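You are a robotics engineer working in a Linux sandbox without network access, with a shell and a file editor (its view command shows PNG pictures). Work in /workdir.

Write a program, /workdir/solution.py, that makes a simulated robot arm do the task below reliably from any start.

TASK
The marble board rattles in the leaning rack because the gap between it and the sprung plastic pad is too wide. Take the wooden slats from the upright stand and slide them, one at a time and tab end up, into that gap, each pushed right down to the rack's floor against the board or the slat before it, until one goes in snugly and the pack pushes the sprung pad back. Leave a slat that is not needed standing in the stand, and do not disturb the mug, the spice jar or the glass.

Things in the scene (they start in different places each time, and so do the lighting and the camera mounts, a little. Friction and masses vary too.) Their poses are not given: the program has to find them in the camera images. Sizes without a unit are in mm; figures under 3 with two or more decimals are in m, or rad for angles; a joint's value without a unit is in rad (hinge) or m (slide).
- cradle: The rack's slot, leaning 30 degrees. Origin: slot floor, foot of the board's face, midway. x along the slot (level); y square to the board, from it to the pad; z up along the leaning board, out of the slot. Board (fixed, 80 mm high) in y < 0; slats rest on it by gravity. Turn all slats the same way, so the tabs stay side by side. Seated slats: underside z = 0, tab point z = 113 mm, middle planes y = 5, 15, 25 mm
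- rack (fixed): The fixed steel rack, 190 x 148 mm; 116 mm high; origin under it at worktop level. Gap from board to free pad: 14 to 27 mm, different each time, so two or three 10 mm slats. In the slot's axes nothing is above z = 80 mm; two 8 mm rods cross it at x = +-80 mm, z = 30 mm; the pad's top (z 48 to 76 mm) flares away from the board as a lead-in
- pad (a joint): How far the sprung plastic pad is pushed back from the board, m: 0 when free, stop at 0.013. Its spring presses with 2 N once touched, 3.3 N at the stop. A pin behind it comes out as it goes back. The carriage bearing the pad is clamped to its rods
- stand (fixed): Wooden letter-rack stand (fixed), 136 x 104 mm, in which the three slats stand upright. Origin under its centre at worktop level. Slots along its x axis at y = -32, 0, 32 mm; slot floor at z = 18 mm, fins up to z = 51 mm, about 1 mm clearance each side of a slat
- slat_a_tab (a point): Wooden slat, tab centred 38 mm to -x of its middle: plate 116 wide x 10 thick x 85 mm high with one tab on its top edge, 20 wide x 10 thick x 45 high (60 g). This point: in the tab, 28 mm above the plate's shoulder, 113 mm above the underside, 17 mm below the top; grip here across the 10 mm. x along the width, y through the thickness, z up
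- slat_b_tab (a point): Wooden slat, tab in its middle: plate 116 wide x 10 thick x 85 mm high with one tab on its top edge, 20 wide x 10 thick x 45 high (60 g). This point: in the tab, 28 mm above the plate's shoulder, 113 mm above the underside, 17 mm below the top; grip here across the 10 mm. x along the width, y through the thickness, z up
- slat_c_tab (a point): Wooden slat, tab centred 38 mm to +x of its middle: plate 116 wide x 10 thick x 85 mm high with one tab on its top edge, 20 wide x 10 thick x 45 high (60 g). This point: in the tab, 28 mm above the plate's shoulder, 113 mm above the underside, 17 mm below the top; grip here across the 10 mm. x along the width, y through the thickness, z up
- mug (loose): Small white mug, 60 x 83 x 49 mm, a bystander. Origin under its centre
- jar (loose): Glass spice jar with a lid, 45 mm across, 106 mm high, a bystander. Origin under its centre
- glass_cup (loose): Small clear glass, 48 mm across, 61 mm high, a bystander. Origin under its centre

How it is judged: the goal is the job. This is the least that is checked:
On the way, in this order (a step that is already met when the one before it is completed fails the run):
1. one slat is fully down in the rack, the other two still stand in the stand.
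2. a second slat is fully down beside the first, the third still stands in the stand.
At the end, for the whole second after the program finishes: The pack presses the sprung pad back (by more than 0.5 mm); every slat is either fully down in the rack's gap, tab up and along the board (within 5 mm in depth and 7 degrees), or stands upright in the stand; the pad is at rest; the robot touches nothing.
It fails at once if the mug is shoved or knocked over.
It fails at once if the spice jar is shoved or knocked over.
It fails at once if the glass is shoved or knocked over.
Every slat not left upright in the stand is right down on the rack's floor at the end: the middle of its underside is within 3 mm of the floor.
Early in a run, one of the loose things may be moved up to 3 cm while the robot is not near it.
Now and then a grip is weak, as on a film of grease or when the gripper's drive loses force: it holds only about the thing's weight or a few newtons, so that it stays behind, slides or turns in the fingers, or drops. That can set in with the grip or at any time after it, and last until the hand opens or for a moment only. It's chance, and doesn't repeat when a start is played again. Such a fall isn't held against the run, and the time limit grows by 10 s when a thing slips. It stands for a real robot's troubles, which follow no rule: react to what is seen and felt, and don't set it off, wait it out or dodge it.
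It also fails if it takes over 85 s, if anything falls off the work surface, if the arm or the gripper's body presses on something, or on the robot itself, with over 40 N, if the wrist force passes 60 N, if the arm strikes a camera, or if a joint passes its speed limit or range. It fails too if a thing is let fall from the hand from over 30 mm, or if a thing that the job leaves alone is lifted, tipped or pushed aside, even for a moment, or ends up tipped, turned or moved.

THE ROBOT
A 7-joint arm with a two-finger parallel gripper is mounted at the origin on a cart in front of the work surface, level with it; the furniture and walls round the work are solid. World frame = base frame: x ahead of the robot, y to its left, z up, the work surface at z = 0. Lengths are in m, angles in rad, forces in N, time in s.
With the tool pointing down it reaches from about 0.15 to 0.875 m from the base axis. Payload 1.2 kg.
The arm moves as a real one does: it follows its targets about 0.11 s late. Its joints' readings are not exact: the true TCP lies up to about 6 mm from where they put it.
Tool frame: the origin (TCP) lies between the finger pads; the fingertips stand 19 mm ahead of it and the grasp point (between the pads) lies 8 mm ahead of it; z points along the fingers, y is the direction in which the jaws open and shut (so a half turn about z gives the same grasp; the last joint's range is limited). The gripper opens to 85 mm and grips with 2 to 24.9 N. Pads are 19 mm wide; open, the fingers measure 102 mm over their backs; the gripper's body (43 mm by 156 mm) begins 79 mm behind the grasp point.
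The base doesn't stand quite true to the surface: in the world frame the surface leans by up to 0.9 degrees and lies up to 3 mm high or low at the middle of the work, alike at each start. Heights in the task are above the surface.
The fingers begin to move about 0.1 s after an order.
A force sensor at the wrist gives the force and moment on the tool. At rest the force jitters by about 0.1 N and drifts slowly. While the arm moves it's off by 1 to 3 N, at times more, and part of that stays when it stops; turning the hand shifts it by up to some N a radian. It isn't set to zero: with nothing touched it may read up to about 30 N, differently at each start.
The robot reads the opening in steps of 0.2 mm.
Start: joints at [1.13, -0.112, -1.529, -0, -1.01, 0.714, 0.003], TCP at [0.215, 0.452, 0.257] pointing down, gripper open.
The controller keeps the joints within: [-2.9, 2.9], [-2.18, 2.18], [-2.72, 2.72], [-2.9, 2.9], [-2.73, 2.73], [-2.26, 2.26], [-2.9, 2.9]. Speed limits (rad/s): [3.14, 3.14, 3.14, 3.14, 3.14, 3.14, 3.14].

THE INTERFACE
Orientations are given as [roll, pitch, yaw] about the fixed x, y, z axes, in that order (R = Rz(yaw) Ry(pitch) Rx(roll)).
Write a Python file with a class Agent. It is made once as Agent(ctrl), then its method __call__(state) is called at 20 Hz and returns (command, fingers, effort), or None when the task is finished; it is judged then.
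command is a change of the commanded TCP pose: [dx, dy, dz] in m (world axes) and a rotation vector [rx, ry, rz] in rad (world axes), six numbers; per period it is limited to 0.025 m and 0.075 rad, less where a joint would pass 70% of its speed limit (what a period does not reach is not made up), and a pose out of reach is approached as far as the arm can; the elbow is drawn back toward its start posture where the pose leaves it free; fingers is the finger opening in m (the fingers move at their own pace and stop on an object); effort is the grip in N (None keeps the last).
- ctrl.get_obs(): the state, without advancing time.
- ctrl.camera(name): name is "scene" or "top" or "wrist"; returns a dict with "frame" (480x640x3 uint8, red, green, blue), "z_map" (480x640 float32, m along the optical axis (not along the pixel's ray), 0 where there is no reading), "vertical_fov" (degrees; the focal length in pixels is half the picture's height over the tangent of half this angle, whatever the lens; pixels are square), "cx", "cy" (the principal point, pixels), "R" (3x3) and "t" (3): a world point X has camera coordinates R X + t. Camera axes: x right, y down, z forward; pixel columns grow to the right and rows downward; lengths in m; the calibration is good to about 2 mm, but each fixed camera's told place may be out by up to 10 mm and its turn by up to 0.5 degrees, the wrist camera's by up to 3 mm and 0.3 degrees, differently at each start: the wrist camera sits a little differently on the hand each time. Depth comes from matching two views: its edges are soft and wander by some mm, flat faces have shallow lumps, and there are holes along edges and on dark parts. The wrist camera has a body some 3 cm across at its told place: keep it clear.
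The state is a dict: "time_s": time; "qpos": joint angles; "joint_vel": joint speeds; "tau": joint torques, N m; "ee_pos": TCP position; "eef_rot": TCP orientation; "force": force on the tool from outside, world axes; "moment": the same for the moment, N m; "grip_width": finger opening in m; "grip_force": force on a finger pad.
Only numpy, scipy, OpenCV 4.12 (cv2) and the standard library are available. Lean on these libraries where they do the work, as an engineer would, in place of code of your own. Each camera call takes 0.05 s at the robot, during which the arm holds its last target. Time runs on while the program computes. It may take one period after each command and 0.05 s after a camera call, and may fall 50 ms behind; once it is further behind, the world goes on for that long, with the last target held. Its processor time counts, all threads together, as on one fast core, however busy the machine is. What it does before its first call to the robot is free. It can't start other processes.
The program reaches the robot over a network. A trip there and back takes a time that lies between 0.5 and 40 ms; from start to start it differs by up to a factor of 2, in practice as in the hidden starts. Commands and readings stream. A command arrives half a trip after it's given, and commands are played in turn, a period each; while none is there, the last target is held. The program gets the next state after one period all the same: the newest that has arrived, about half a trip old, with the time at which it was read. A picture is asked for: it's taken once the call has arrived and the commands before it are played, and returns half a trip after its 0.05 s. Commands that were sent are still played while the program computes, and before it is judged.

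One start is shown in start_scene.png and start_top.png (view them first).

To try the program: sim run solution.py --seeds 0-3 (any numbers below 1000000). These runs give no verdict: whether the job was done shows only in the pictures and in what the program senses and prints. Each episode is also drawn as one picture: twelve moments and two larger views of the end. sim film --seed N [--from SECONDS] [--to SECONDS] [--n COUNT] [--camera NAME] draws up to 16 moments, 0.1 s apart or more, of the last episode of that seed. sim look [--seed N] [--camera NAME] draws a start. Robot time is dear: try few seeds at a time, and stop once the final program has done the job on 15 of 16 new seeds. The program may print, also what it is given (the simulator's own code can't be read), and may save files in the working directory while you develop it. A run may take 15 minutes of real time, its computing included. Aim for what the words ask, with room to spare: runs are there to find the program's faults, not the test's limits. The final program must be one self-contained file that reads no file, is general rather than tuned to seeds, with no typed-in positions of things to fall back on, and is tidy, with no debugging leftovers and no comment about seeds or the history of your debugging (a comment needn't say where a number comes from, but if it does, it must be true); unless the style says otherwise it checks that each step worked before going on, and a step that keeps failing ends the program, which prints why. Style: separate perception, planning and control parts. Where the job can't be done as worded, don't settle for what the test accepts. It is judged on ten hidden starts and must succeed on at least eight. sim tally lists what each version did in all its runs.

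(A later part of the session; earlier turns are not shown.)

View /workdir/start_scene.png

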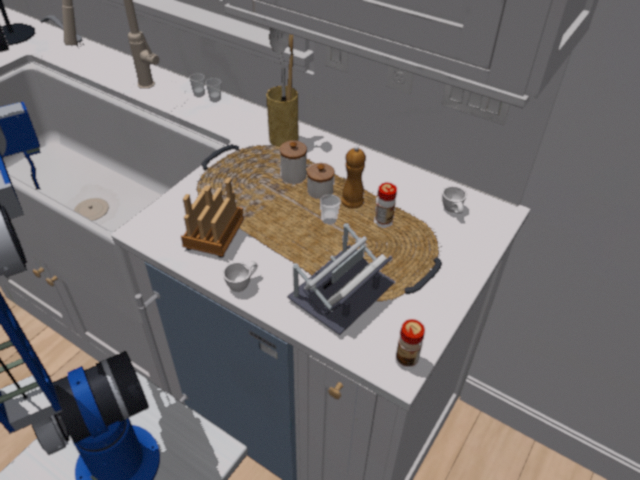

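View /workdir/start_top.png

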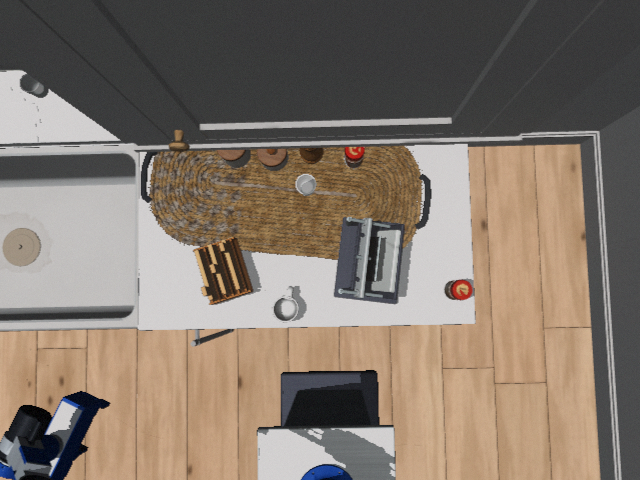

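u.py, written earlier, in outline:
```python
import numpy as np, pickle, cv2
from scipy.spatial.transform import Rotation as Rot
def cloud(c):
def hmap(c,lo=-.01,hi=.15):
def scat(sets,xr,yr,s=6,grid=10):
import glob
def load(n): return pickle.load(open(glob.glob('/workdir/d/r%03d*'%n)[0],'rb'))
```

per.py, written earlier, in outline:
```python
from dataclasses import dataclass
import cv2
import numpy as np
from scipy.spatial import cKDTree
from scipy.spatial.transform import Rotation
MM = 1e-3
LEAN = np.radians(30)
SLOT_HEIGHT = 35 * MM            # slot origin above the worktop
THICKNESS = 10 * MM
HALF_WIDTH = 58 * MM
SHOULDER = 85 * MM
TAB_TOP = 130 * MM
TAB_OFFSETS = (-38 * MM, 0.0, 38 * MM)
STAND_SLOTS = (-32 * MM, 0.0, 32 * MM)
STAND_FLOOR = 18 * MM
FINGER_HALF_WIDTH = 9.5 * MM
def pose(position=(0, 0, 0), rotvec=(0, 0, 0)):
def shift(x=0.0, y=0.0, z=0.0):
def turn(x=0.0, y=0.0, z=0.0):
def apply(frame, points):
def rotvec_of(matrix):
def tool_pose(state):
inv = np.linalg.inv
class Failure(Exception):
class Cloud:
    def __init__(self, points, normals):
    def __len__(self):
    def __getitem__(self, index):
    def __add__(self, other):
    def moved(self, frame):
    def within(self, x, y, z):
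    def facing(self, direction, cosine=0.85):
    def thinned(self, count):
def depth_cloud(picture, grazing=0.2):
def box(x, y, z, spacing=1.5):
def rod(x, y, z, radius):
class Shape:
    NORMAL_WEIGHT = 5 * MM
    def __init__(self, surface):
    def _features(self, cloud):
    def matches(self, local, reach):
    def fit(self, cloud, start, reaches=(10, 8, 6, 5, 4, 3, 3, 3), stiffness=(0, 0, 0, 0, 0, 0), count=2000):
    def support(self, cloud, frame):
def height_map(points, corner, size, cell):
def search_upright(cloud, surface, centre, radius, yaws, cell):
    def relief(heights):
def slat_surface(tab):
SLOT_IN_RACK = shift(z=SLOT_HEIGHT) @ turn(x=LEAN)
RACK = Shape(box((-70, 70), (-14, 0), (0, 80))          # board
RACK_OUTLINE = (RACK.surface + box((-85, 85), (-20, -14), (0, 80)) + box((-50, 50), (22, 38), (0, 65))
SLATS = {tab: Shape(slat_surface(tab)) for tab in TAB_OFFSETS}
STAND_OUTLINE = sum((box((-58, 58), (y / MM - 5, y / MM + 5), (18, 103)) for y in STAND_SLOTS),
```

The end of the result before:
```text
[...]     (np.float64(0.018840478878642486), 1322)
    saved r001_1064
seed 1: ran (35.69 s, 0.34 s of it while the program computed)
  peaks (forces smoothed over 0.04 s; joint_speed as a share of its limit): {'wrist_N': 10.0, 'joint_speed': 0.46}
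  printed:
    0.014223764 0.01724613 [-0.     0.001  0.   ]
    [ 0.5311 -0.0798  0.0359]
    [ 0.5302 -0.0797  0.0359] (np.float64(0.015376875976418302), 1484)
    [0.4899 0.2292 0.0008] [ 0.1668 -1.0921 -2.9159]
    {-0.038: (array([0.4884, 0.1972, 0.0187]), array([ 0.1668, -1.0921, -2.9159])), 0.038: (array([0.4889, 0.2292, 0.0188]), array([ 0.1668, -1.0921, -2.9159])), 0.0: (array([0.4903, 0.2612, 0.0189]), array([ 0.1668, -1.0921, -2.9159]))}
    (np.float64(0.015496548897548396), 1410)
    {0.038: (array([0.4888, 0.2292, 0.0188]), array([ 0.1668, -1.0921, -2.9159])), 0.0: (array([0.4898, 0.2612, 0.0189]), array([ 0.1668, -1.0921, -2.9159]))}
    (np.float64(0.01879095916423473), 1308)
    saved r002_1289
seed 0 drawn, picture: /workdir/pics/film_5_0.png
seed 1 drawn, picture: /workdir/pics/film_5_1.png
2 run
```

```bash
cd /workdir; cat > tr.py <<'E'
from u import *
from per import *
import sys
d=load(int(sys.argv[1]));t0,t1=float(sys.argv[2]),float(sys.argv[3]);st=int(sys.argv[4]) if len(sys.argv)>4 else 3
S=inv(d['slot']);f0=None
for s,T,op in d['log'][::st]:
    if t0<=s['time_s']<=t1:
        if f0 is None:f0=s['force'];m0=s['moment']
        P=S@tool_pose(s);T=S@T
        print('%.2f'%s['time_s'],np.round(P[:3,3]*1e3,1),np.round((P-T)[:3,3]*1e3,1),np.round(np.degrees(rotvec_of(P@inv(T))),2),np.round(S[:3,:3]@(s['force']-f0),1),np.round(S[:3,:3]@(s['moment']-m0),2),'%.1f %.1f'%(s['grip_width']*1e3,s['grip_force']))
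E
python3 -c "
from u import *
d=load(1);sheet(d['shots'][4:],4,scale=.8)"; python3 tr.py 1 7 20 4; echo; python3 tr.py 2 28 35 3
```

View /workdir/m.png

View /workdir/pics/film_5_1.png

```text
7.02 [-120.4  391.8  -36.8] [-1.8 16.9 -2.5] [-0.11  1.24  1.52] [0. 0. 0.] [0. 0. 0.] 70.5 0.0
7.22 [-119.5  371.6  -36.9] [-2.  15.4  5.2] [-0.14  0.95  1.1 ] [-0.7  0.6 -0.9] [-0.01  0.01 -0.01] 44.8 0.0
7.42 [-118.6  353.6  -47.8] [-1.   9.5 14.5] [ 0.01  0.   -0.16] [-1.3  0.2 -0.2] [-0.02  0.03 -0.02] 30.4 0.0
7.62 [-119.3  343.6  -67.4] [-1.7  7.1  8.5] [0.1  0.04 0.14] [-0.1 -0.7 -1. ] [-0.03  0.01 -0.  ] 30.1 0.0
7.82 [-118.7  336.6  -76.8] [-1.   0.7 -0.1] [-0.    0.08  0.06] [ 0.3 -0.1 -0.7] [-0.04 -0.   -0.  ] 30.1 0.0
8.02 [-118.3  336.7  -77.3] [-0.6  0.7 -0.6] [0.02 0.05 0.12] [ 0.2 -0.5  0.1] [-0.04  0.01 -0.  ] 30.1 0.0
8.22 [-118.5  337.2  -77.6] [-0.9  1.2 -0.9] [0.04 0.09 0.2 ] [-0.  -0.1 -0. ] [-0.03  0.02 -0.  ] 27.2 0.0
8.42 [-118.2  335.2  -76.8] [-0.6 -0.8 -0.1] [-0.32  0.29  0.61] [-0.4 -0.6  0.5] [-0.03 -0.   -0.01] 9.8 24.7
8.62 [-118.7  336.   -77.3] [-1.1  0.1 -0.6] [-0.21  0.2   0.34] [ 0.3 -1.1  0.1] [-0.11 -0.06  0.03] 9.8 24.7
8.87 [-118.8  336.1  -77.4] [-1.2 -0.3 -1.5] [-0.19  0.23  0.36] [ 0.7 -1.1  0.8] [-0.36 -0.16  0.1 ] 9.8 24.7
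9.07 [-118.9  336.3  -77.4] [ -1.3  -7.1 -13.7] [-0.15  0.23  0.35] [ 1.2 -2.5 -0.1] [-0.48 -0.26  0.16] 9.8 24.7
9.27 [-121.1  343.7  -62.9] [ -3.6  -9.3 -16.4] [-0.33  0.58  0.06] [ 1.5 -1.8 -0.3] [-0.34 -0.07  0.05] 9.8 24.7
9.47 [-119.6  357.1  -45.5] [-2.2 -0.9 -7.8] [ 0.19  0.11 -0.11] [ 1.  -1.5  0.6] [-0.09 -0.02  0.02] 9.8 24.7
9.67 [-122.2  362.9  -40.6] [-4.8  4.7 -3.1] [0.19 0.47 0.31] [-0.3 -0.3  0.1] [ 0.01  0.08 -0.05] 9.8 24.7
9.87 [-119.8  359.9  -38.9] [-2.4  1.7 -1.4] [0.02 0.26 0.18] [-0.2 -0.6 -0.6] [-0.03  0.03 -0.02] 9.8 24.7
10.12 [-118.4  358.4  -37.6] [ -1.1  -7.1 -13. ] [-0.06  0.12 -0.02] [ 0.3 -0.7 -1.8] [-0.05  0.02 -0.  ] 9.8 24.7
10.32 [-118.4  370.5  -15.4] [ -1.4 -18.3 -32.1] [-0.13  0.21 -0.05] [ 1.2 -1.4 -1.3] [-0.05  0.03 -0.02] 9.8 24.7
10.53 [-117.1  395.3   26.8] [ -3.2   2.  -27.4] [-0.9   0.17  0.86] [ 0.4 -0.4  0.9] [-0.05  0.04 -0.02] 9.8 24.7
10.72 [-113.5  389.5   61. ] [ -8.7  35.6 -17.8] [-2.33  0.54  2.21] [ 1.1 -0.   0.5] [-0.04  0.06 -0.04] 9.8 24.7
10.93 [-103.1  348.2   86.8] [ -7.9  37.3 -15.7] [-2.59  0.47  2.27] [ 1.2 -2.6 -0.5] [-0.15  0.   -0.04] 9.8 24.7
11.12 [-92.  301.5 112. ] [ -6.4  33.6 -14. ] [-2.95  0.21  1.97] [-1.1 -1.3  0.3] [-0.24 -0.02 -0.03] 9.8 24.7
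11.32 [-82.  257.5 136. ] [ -6.   32.5 -13.7] [-3.03  0.12  1.89] [-2.1 -1.8  0.2] [-0.33 -0.04 -0.05] 9.8 24.7
11.53 [-72.6 214.3 160.4] [ -6.2  32.4 -12.9] [-3.13 -0.14  1.94] [-0.5 -2.  -1.8] [-0.41 -0.05 -0.05] 9.8 24.7
11.72 [-64.3 169.8 181.6] [ -7.6  30.8 -15.3] [-3.22  0.02  1.79] [ 0.9 -0.9  1.9] [-0.52 -0.09 -0.06] 9.8 24.7
11.93 [-55.7 126.8 204.9] [ -8.5  30.8 -15.6] [-3.27  0.15  1.74] [ 2.1 -1.7  0.7] [-0.61 -0.07 -0.07] 9.8 24.7
12.12 [-46.1  83.6 228.1] [-6.9 30.4 -7.4] [-2.77  0.03  1.35] [ 1.5 -1.5 -0.3] [-0.71 -0.09 -0.08] 9.8 24.7
12.32 [-39.8  40.3 234.3] [-1.8 24.6 16.1] [-1.09 -0.37  0.24] [-0.3 -0.3 -0.8] [-0.81 -0.06 -0.1 ] 9.8 24.7
12.53 [-38.8  12.4 217.8] [-0.8  4.9  4.8] [-0.35 -0.22  0.22] [-0.7 -0.  -1.7] [-0.85 -0.07 -0.1 ] 9.8 24.7
12.72 [-38.9   8.7 213.1] [-0.9  1.2  0.1] [-0.15 -0.07  0.31] [ 0.1 -0.5 -0.5] [-0.79 -0.09 -0.09] 9.8 24.7
12.93 [-38.9   8.4 212.5] [-0.9  0.9 -0.5] [-0.13 -0.05  0.3 ] [ 0.3 -0.8 -0.5] [-0.8  -0.1  -0.09] 9.8 24.7
13.18 [-39.3   8.6 211.9] [-0.1  0.1  0.2] [0.03 0.02 0.  ] [ 0.3 -0.6 -0.4] [-0.8  -0.09 -0.09] 9.8 24.7
13.38 [-39.3   8.2 210.6] [-0.5  0.   4.5] [ 0.02 -0.01  0.04] [ 0.  -0.5 -0.6] [-0.8  -0.08 -0.1 ] 9.8 24.7
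13.57 [-39.2   7.8 203.8] [-1.   0.2  5.7] [0.06 0.05 0.06] [ 0.2 -1.1 -0.7] [-0.82 -0.09 -0.09] 9.8 24.7
13.78 [-38.5   7.4 195.8] [-0.5  1.   5.5] [0.07 0.04 0.01] [ 0.2 -0.6  0.2] [-0.8 -0.1 -0.1] 9.8 24.7
13.97 [-38.2   6.4 187.8] [-0.2  1.   5.4] [ 0.08  0.04 -0.02] [-1.1  0.1  1.1] [-0.8  -0.08 -0.1 ] 9.8 24.7
14.18 [-38.2   5.6 180. ] [-0.2  0.3  5.5] [ 0.09  0.04 -0.03] [-0.3  0.  -0.3] [-0.76 -0.09 -0.1 ] 9.8 24.7
14.38 [-38.1   5.7 171.7] [-0.1  0.4  5.2] [0.07 0.07 0.02] [ 0.4 -1.2  0.2] [-0.81 -0.1  -0.1 ] 9.8 24.7
14.57 [-38.1   5.8 163.6] [-0.1  0.5  5.1] [0.07 0.08 0.03] [ 0.  -1.  -0.1] [-0.82 -0.09 -0.09] 9.8 24.7
14.78 [-38.2   5.6 155.9] [-0.2  0.3  5.4] [0.08 0.06 0.  ] [ 0.4 -0.3  0.3] [-0.77 -0.1  -0.09] 9.8 24.7
14.97 [-38.1   5.6 148.1] [-0.1  0.3  5.6] [0.06 0.03 0.01] [-0.4 -0.4 -0.7] [-0.79 -0.09 -0.1 ] 9.8 24.7
15.18 [-38.1   5.6 140.4] [-0.1  0.3  5.8] [0.05 0.   0.01] [-0.2 -0.3 -0.3] [-0.8  -0.08 -0.1 ] 9.8 24.7
15.38 [-38.2   5.6 132.3] [-0.2  0.3  3.7] [0.06 0.03 0.01] [ 0.6 -1.2 -0.1] [-0.8  -0.09 -0.1 ] 9.8 24.7
15.57 [-38.    6.6 127.3] [-0.   1.3 -0.7] [0.07 0.12 0.12] [ 0.1 -1.3 -0. ] [-0.82 -0.1  -0.09] 9.8 24.7
15.78 [-37.9   6.  127.4] [0.1 0.7 0.6] [0.07 0.03 0.05] [ 0.5 -0.4 -0.9] [-0.78 -0.11 -0.09] 9.8 24.7
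15.97 [-38.3   5.5 126. ] [-0.3  0.2  1.6] [ 0.09  0.04 -0.03] [-0.   0.1 -0.9] [-0.69 -0.09 -0.1 ] 9.8 24.7
16.18 [-38.3   5.6 123.4] [-0.3  0.3  1.4] [ 0.08  0.05 -0.  ] [-0.1 -0.3 -0.4] [-0.74 -0.09 -0.1 ] 9.8 24.7
16.38 [-38.2   5.5 121.1] [-0.2  0.2  1.5] [ 0.08  0.04 -0.01] [-0.4 -0.8 -0.1] [-0.73 -0.08 -0.1 ] 9.8 24.7
16.57 [-38.2   5.5 118.7] [-0.2  0.2  1.5] [ 0.08  0.04 -0.01] [ 0.  -0.3 -0.5] [-0.71 -0.1  -0.1 ] 9.8 24.7
16.77 [-38.2   5.5 117.4] [-0.2  0.2  2.6] [ 0.14 -0.03 -0.06] [-0.5  1.2  2.3] [-0.47 -0.05 -0.11] 9.8 24.7
16.98 [-38.2   5.3 117.3] [-0.2  0.   4.7] [ 0.27 -0.1  -0.08] [-0.2  2.7  7.6] [-0.11 -0.04 -0.1 ] 9.8 24.7
17.18 [-38.2   5.3 117.3] [-0.2  0.   5.3] [ 0.24 -0.1  -0.09] [-1.5  3.  11.4] [-0.13  0.21 -0.09] 9.8 24.8
17.38 [-38.2   5.3 117.3] [-0.2  0.   5.3] [ 0.24 -0.1  -0.09] [-1.6  2.9 11.7] [-0.12  0.25 -0.1 ] 9.8 24.8
17.57 [-38.2   5.3 117.3] [-0.2  0.   5.3] [ 0.24 -0.11 -0.09] [-1.9  2.9 11.9] [-0.11  0.26 -0.08] 9.8 24.8
17.82 [-38.2   5.3 117.3] [-0.2  0.   5.3] [ 0.24 -0.11 -0.09] [-1.6  3.  11.9] [-0.1   0.28 -0.09] 9.8 24.8
18.02 [-38.    4.4 111.9] [ 0.  -0.9 -0.1] [ 0.03 -0.1  -0.05] [-0.7 -0.2 -0.2] [-0.71 -0.06 -0.09] 24.0 0.0
18.23 [-37.9   6.3 110.3] [ 0.1  1.  -1.7] [0.07 0.09 0.2 ] [-0.4 -1.   0. ] [-0.72 -0.08 -0.09] 29.9 0.0
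18.43 [-38.5   6.  110.6] [ -0.5   0.7 -10.4] [0.11 0.14 0.2 ] [-0.2 -0.4  0.4] [-0.76 -0.12 -0.08] 30.1 0.0
18.62 [-39.9   5.6 123.6] [ -4.2  -0.3 -24.7] [0.29 0.45 0.  ] [-1.4  0.5 -2.3] [-0.73 -0.11 -0.09] 30.1 0.0
18.82 [-33.    4.8 155.8] [-10.4  -4.6 -11.6] [ 0.02 -0.15 -0.13] [-1.   2.4 -1.2] [-0.72 -0.1  -0.09] 30.1 0.0
19.02 [-22.2   7.9 170.6] [-2.2 -2.1  0.6] [-0.05 -0.19 -0.11] [ 0.1 -0.8  0.2] [-0.72 -0.12 -0.09] 30.1 0.0
19.23 [-21.    9.2 170.3] [-1.  -0.8  0.3] [ 0.06  0.02 -0.09] [-0.2  0.   0.1] [-0.73 -0.11 -0.09] 30.1 0.0
19.48 [-20.4  10.2 169.8] [-4.5 -6.2 -6.4] [ 0.09  0.07 -0.04] [-0.3 -0.8 -0.5] [-0.74 -0.1  -0.09] 30.1 0.0
19.68 [-12.2  23.6 180.9] [ -3.6 -34.9  -4. ] [ 1.54 -0.22 -1.16] [-0.8 -0.8 -1.5] [-0.76 -0.11 -0.09] 50.5 0.0
19.88 [ -9.7  72.1 178.2] [ 17.4 -41.6  27.3] [ 3.32 -0.88 -2.2 ] [-1.1 -3.1  0.4] [-0.68 -0.16 -0.07] 76.4 0.0

28.03 [ -0.6  18.5 212.1] [-0.   0.   0.1] [-0. -0.  0.] [0. 0. 0.] [0. 0. 0.] 10.0 11.2
28.23 [ -0.6  18.5 211.7] [-0.1  0.1  2. ] [ 0.02 -0.01  0.01] [ 0.1 -0.3  0. ] [ 0.   -0.01  0.01] 10.0 11.2
28.38 [ -0.7  18.2 209. ] [-0.3  0.1  4.8] [0.04 0.02 0.05] [-0.3 -1.1  0.6] [-0.01  0.    0.01] 10.0 11.2
28.53 [ -0.5  17.6 202.8] [-0.3 -0.   4.6] [0.11 0.09 0.03] [ 0.2 -0.1  0.9] [-0.   -0.    0.01] 10.0 11.2
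28.68 [ -0.2  17.  196.2] [-0.2  0.2  3.9] [ 0.17  0.14 -0.03] [-0.3 -0.2 -0.3] [-0.01  0.    0.01] 10.0 11.2
28.83 [  0.1  16.4 190.5] [0.1 0.8 4. ] [ 0.18  0.11 -0.11] [-0.   0.  -0.2] [ 0.   -0.01  0.01] 10.0 11.2
28.98 [  0.3  15.8 185.3] [0.3 0.5 4.8] [ 0.14  0.04 -0.07] [-0.3 -0.1  0. ] [ 0. -0.  0.] 10.0 11.2
29.13 [  0.1  15.6 179.8] [0.1 0.3 5.3] [ 0.09  0.02 -0.05] [-0.1 -0.4 -0. ] [-0.   -0.01 -0.  ] 10.0 11.2
29.28 [ -0.1  15.3 174.3] [-0.1  0.   5.8] [ 0.03  0.02 -0.18] [-1.6 -0.7  1.2] [-0.09  0.11  0.  ] 10.0 11.2
29.43 [  0.4  15.3 168.9] [ 0.4 -0.   6.4] [-0.03 -0.08 -0.03] [-0.1 -0.1  1.4] [-0.03 -0.01 -0.  ] 10.0 11.2
29.58 [  0.5  15.3 163.5] [0.5 0.  7. ] [-0.06 -0.12 -0.03] [ 0.7 -0.5  3.5] [ 0.04 -0.01  0.  ] 9.8 24.9
29.73 [  0.1  15.3 155.9] [0.1 0.  5.3] [ 0.04  0.01 -0.03] [-0.1  0.2  1. ] [-0.1  -0.01  0.01] 9.8 24.9
29.88 [ -0.   15.3 149.7] [-0.   0.   5.1] [ 0.05  0.04 -0.03] [ 0.1 -0.5  1.3] [-0.12  0.    0.01] 9.8 24.9
30.03 [ -0.1  15.3 143.8] [-0.1  0.   5.3] [ 0.04  0.05 -0.03] [ 0.  -0.5  1.4] [-0.12 -0.    0.01] 9.8 24.9
30.18 [ -0.1  15.4 137.9] [-0.1  0.1  5.3] [ 0.04  0.05 -0.03] [-0.7  0.2  0.8] [-0.1  0.  -0. ] 9.8 24.9
30.33 [ -0.1  15.4 132.1] [-0.1  0.1  3.5] [ 0.04  0.05 -0.03] [ 0.  -0.4  1.6] [-0.11  0.01  0.  ] 9.8 24.9
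30.48 [ -0.1  15.4 128.3] [-0.1  0.1  0.3] [ 0.05  0.05 -0.03] [ 0.3 -0.2  1. ] [-0.13  0.   -0.  ] 9.8 24.9
30.63 [ -0.1  15.4 127.6] [-0.1  0.1 -0. ] [ 0.05  0.04 -0.03] [ 0.  -0.4  1.3] [-0.13  0.03  0.  ] 9.8 24.9
30.78 [ -0.   15.4 127.3] [-0.   0.1  1.1] [ 0.04  0.02 -0.03] [-0.7 -0.   1.5] [-0.12  0.05 -0.  ] 9.8 24.9
30.93 [  0.1  15.4 125.8] [0.1 0.1 1.4] [ 0.04  0.   -0.03] [ 0.1 -1.   1.2] [-0.14  0.02  0.  ] 9.8 24.9
31.08 [  0.1  15.4 124. ] [0.1 0.1 1.4] [ 0.04  0.01 -0.03] [ 0.2 -0.8  1. ] [-0.15 -0.    0.01] 9.8 24.9
31.23 [  0.1  15.4 122.2] [0.1 0.1 1.4] [ 0.04  0.01 -0.04] [-0.5 -0.2  1.4] [-0.16 -0.    0.01] 9.8 24.9
31.38 [  0.1  15.4 120.4] [0.1 0.1 1.4] [ 0.04  0.01 -0.04] [-0.6 -0.7  1.7] [-0.17 -0.    0.01] 9.8 24.9
31.53 [  0.1  15.4 118.6] [0.1 0.1 1.4] [ 0.04  0.01 -0.04] [-0.3 -0.9  1.1] [-0.17  0.01  0.02] 9.8 24.9
31.68 [  0.1  15.4 116.8] [0.1 0.1 1.4] [ 0.04  0.01 -0.04] [-0.6 -1.   1. ] [-0.17  0.01  0.02] 9.8 24.9
31.83 [  0.1  15.4 115. ] [0.1 0.1 1.4] [ 0.04  0.01 -0.03] [-0.6 -0.3  1.3] [-0.16  0.01  0.02] 9.8 24.9
31.98 [ -0.   15.4 114.8] [-0.   0.1  2.5] [ 0.   -0.04 -0.03] [-1.7  0.1  5.6] [-0.03  0.14  0.01] 9.8 24.9
32.13 [ -0.1  15.4 114.7] [-0.1  0.1  2.7] [-0.04 -0.09 -0.03] [-2.2  0.2  8.1] [0.03 0.23 0.  ] 9.8 24.9
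32.28 [ -0.1  15.4 114.7] [-0.1  0.1  2.7] [-0.05 -0.11 -0.03] [-2.3  0.3  8.1] [0.05 0.26 0.01] 9.8 24.9
32.43 [ -0.1  15.5 114.7] [-0.1  0.2  2.7] [-0.05 -0.11 -0.03] [-2.4  0.4  8.2] [0.06 0.27 0.01] 9.8 24.9
32.58 [ -0.1  15.5 114.7] [-0.1  0.2  2.7] [-0.05 -0.11 -0.03] [-2.5  0.6  8.4] [0.07 0.28 0.01] 9.8 24.9
32.78 [ -0.1  15.5 114.7] [-0.1  0.2  2.7] [-0.05 -0.11 -0.03] [-2.6  0.5  8.4] [0.07 0.29 0.01] 9.8 24.9
32.93 [ -0.1  17.3 111.8] [-0.1  2.  -0.2] [0.12 0.04 0.06] [-1.   1.4  1.1] [0.13 0.05 0.01] 18.0 0.0
33.08 [  1.3  19.5 109.9] [ 1.3  4.2 -2.1] [0.1  0.17 0.34] [-0.6 -0.6  0.9] [ 0.05 -0.03  0.  ] 29.3 0.0
33.23 [  0.7  18.9 110.2] [ 0.7  3.6 -2.1] [0.14 0.17 0.24] [-0.8  0.3  1.2] [ 0.1   0.02 -0.  ] 30.1 0.0
33.38 [  0.1  17.1 110.6] [  0.1   1.8 -10.4] [0.13 0.11 0.07] [-0.5 -0.5  0.4] [ 0.07 -0.02  0.01] 30.1 0.0
33.53 [ -0.8  17.3 118.2] [ -0.    2.2 -23.3] [0.28 0.31 0.07] [-2.3  1.  -0.7] [0.08 0.   0.  ] 30.1 0.0
33.68 [ -1.1  15.7 140.1] [  8.1   2.8 -19.5] [0.12 0.07 0.  ] [0.7 2.5 1. ] [ 0.1  -0.01  0.01] 30.1 0.0
33.83 [ -9.9  11.9 157.1] [  9.    1.6 -11.9] [ 0.2   0.15 -0.14] [ 0.6 -0.3  0.6] [ 0.09 -0.01 -0.  ] 30.1 0.0
33.98 [-20.5   6.2 168.9] [-0.5 -3.8 -1.1] [ 0.05 -0.06 -0.52] [-1.6 -2.5  1.3] [-0.03  0.11  0.01] 30.1 0.0
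34.13 [-21.1   7.9 170.1] [-1.1 -2.1  0.1] [ 0.07 -0.04 -0.29] [-0.1 -0.2  0.6] [ 0.07 -0.01  0.01] 30.1 0.0
34.28 [-20.8   8.8 170. ] [-0.8 -1.2 -0. ] [ 0.06 -0.   -0.19] [-0.7 -0.   0.7] [0.09 0.   0.  ] 30.1 0.0
```

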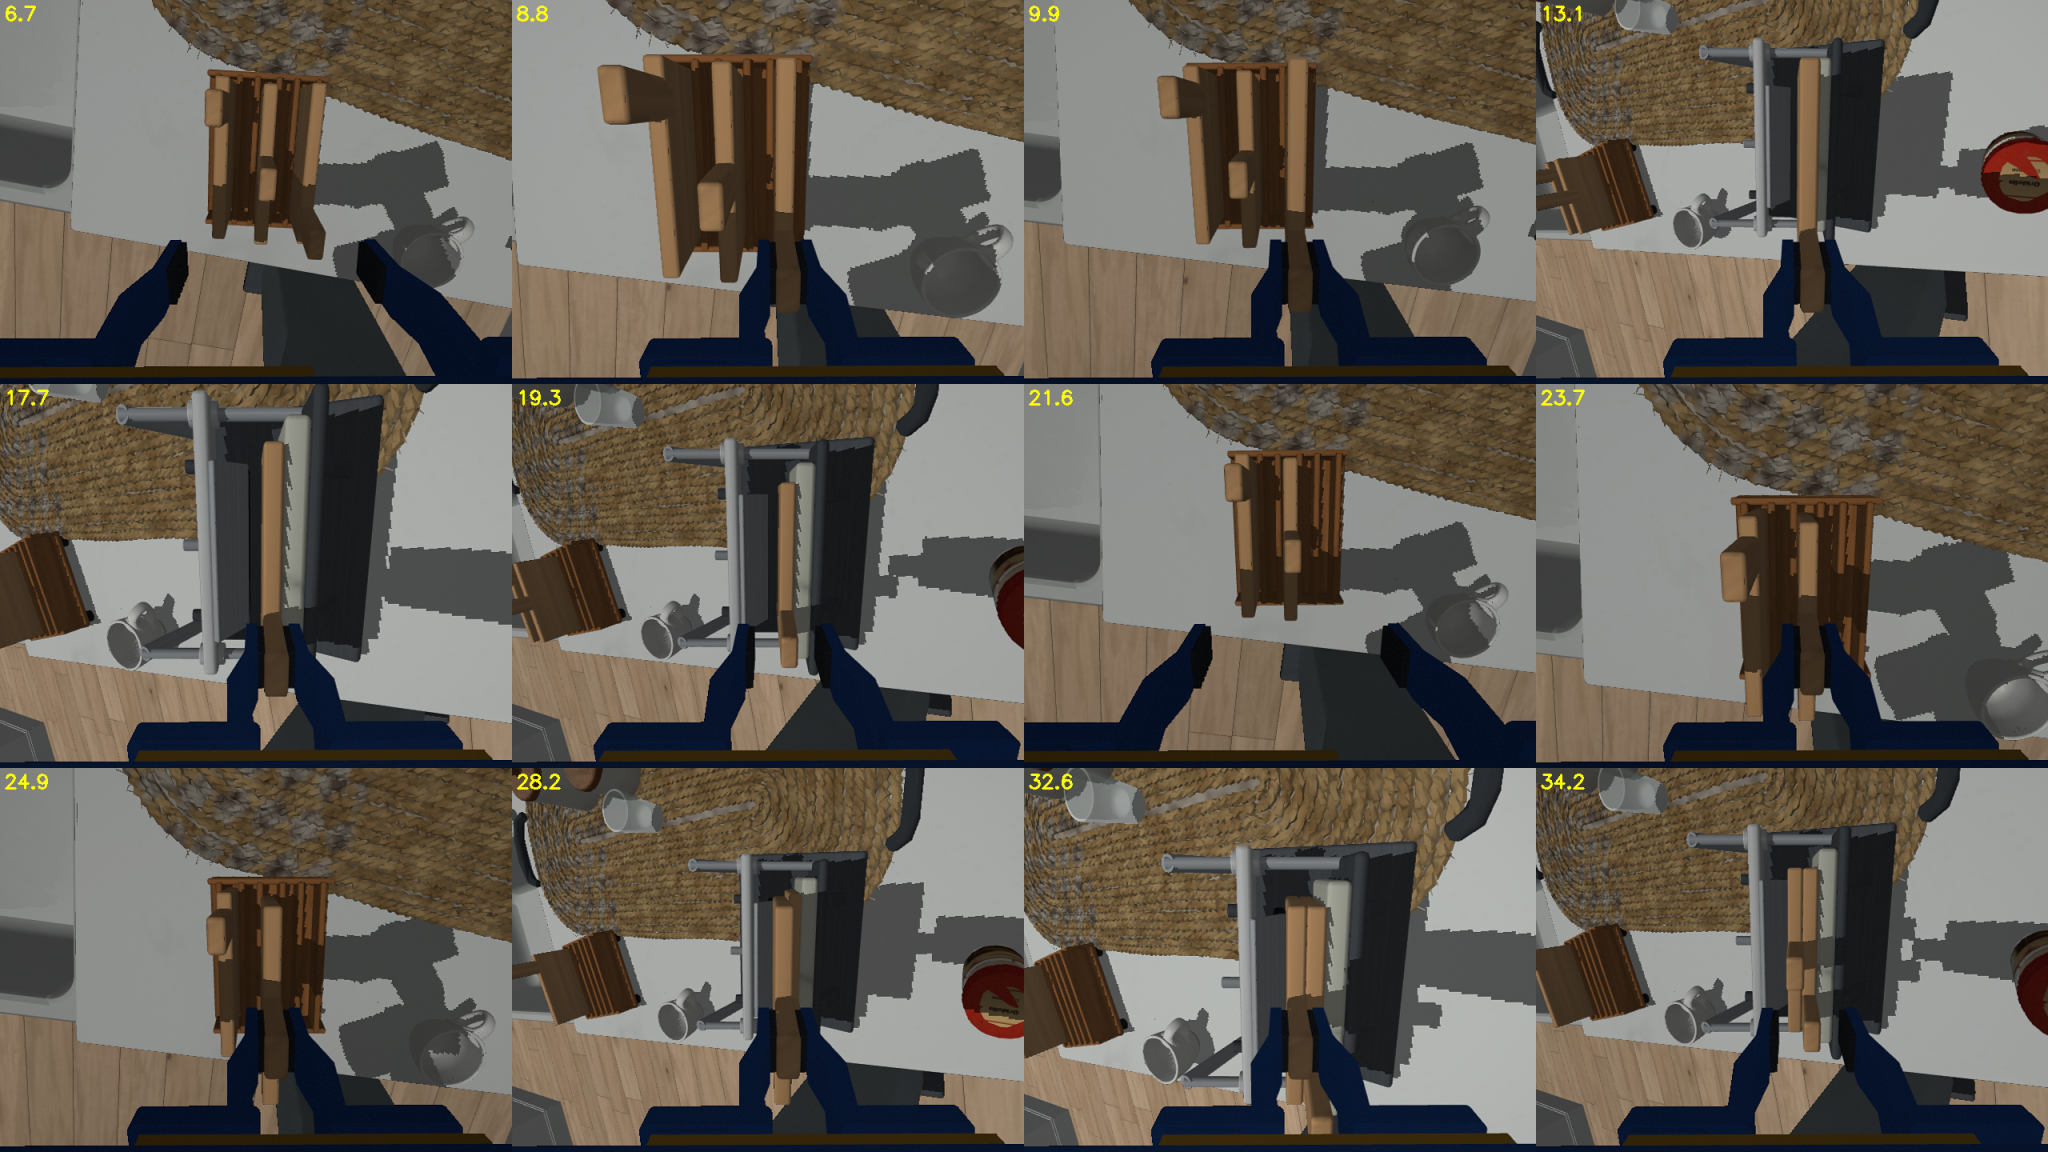

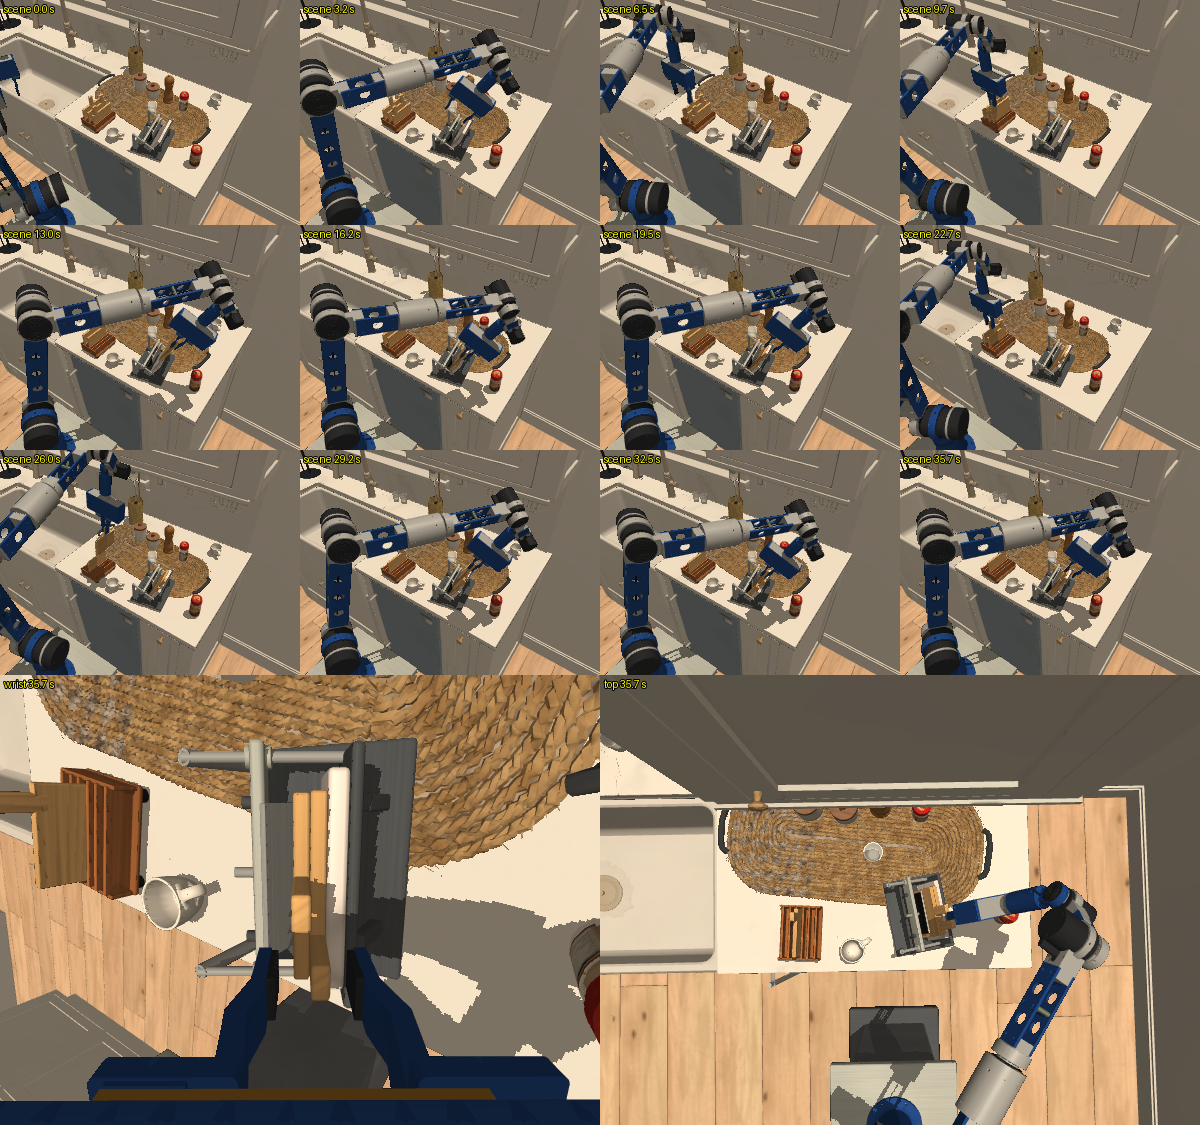

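```bash
cd /workdir; cat > a4.py <<'E'
from u import *
exec(open('per.py').read()+open('ctl.py').read())
ims=[]
for n,off in ((1,[.0005,-.002,0]),(2,[0,.001,0])):
    d=load(n);last=None
    for s,T,op in d['log']:
        g=round(s['grip_force'])
        if g!=last: print('%.2f'%s['time_s'],g,end=' | ')
        last=g
    print()
    for k,tab in ((5,-.038),(11,0)):
        S=[]
        for c in d['shots'][k:k+4]:
            h=depth_cloud(c,.15).moved(shift(*-np.array(off))@inv(tool_pose(c['obs'])))
            h=h.within((-130,130),(-4.5,4.5),(-40,150));S.append(h.points[:,[0,2]]*[1e3,-1e3])
            f=SLATS[tab].fit(h,inv(grip_on(tab)),stiffness=(50,0,50,0,500,0));e=grip_on(tab)@f@shift(tab,0,.11)
            print(c['obs']['time_s'],(e[:3,3]-[tab,0,.11])*1e3,np.degrees(rotvec_of(e)),SLATS[tab].support(h,f))
        ims.append(scat(S,(-110,110),(-130,30),4))
cv2.imwrite('m.png',np.vstack([np.hstack(ims[:2]),np.hstack(ims[2:])]))
E
python3 a4.py
```

View /workdir/m.png

```text
0.00 0 | 8.37 25 | 17.93 0 | 23.33 25 | 32.85 0 | 
8.7667 [-0.9501 -0.      1.0966] [ 0.     -0.0593  0.    ] 2659
9.9167 [-0.9181 -0.0001  1.0476] [ 0.      0.0489 -0.    ] 2637
13.075 [-0.9112 -0.0001  1.139 ] [ 0.      0.1005 -0.    ] 2663
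17.725 [-0.9126 -0.0003  1.2122] [ 0.0001  0.0783 -0.    ] 2740
23.7333 [-0.3661 -0.0001  0.8172] [ 0.     -0.0879  0.    ] 1979
24.8917 [-0.4141 -0.0002  0.7664] [ 0.     -0.0166 -0.    ] 1912
28.1917 [-0.2447 -0.0002  0.8276] [ 0.0001 -0.0097 -0.    ] 1926
32.6417 [-0.4663 -0.0004  0.863 ] [ 0.0001 -0.1238 -0.    ] 2116
0.00 0 | 8.61 24 | 8.66 25 | 17.97 1 | 18.02 0 | 23.32 25 | 23.52 17 | 23.57 12 | 23.62 11 | 29.48 25 | 32.88 0 | 
9.0083 [-1.2661 -0.      0.7533] [ 0.    -0.011  0.   ] 2598
10.1583 [-1.269   0.0001  0.7563] [-0.      0.0448  0.    ] 2523
13.1083 [-1.1318 -0.0001  0.6553] [ 0.    -0.028  0.   ] 2551
17.7667 [-1.3028 -0.0003  0.8527] [0.0001 0.2309 0.    ] 2580
23.725 [ 0.2182 -0.0002  0.3703] [0.0001 0.0138 0.    ] 1878
24.875 [ 0.4475 -0.     -1.9938] [ 0.      1.8617 -0.    ] 1809
28.0333 [ 0.2952 -0.     -2.1639] [ 0.      2.2098 -0.    ] 1775
32.6833 [-2.5278 -0.0004  3.3676] [ 0.0001  0.128  -0.    ] 2113
```

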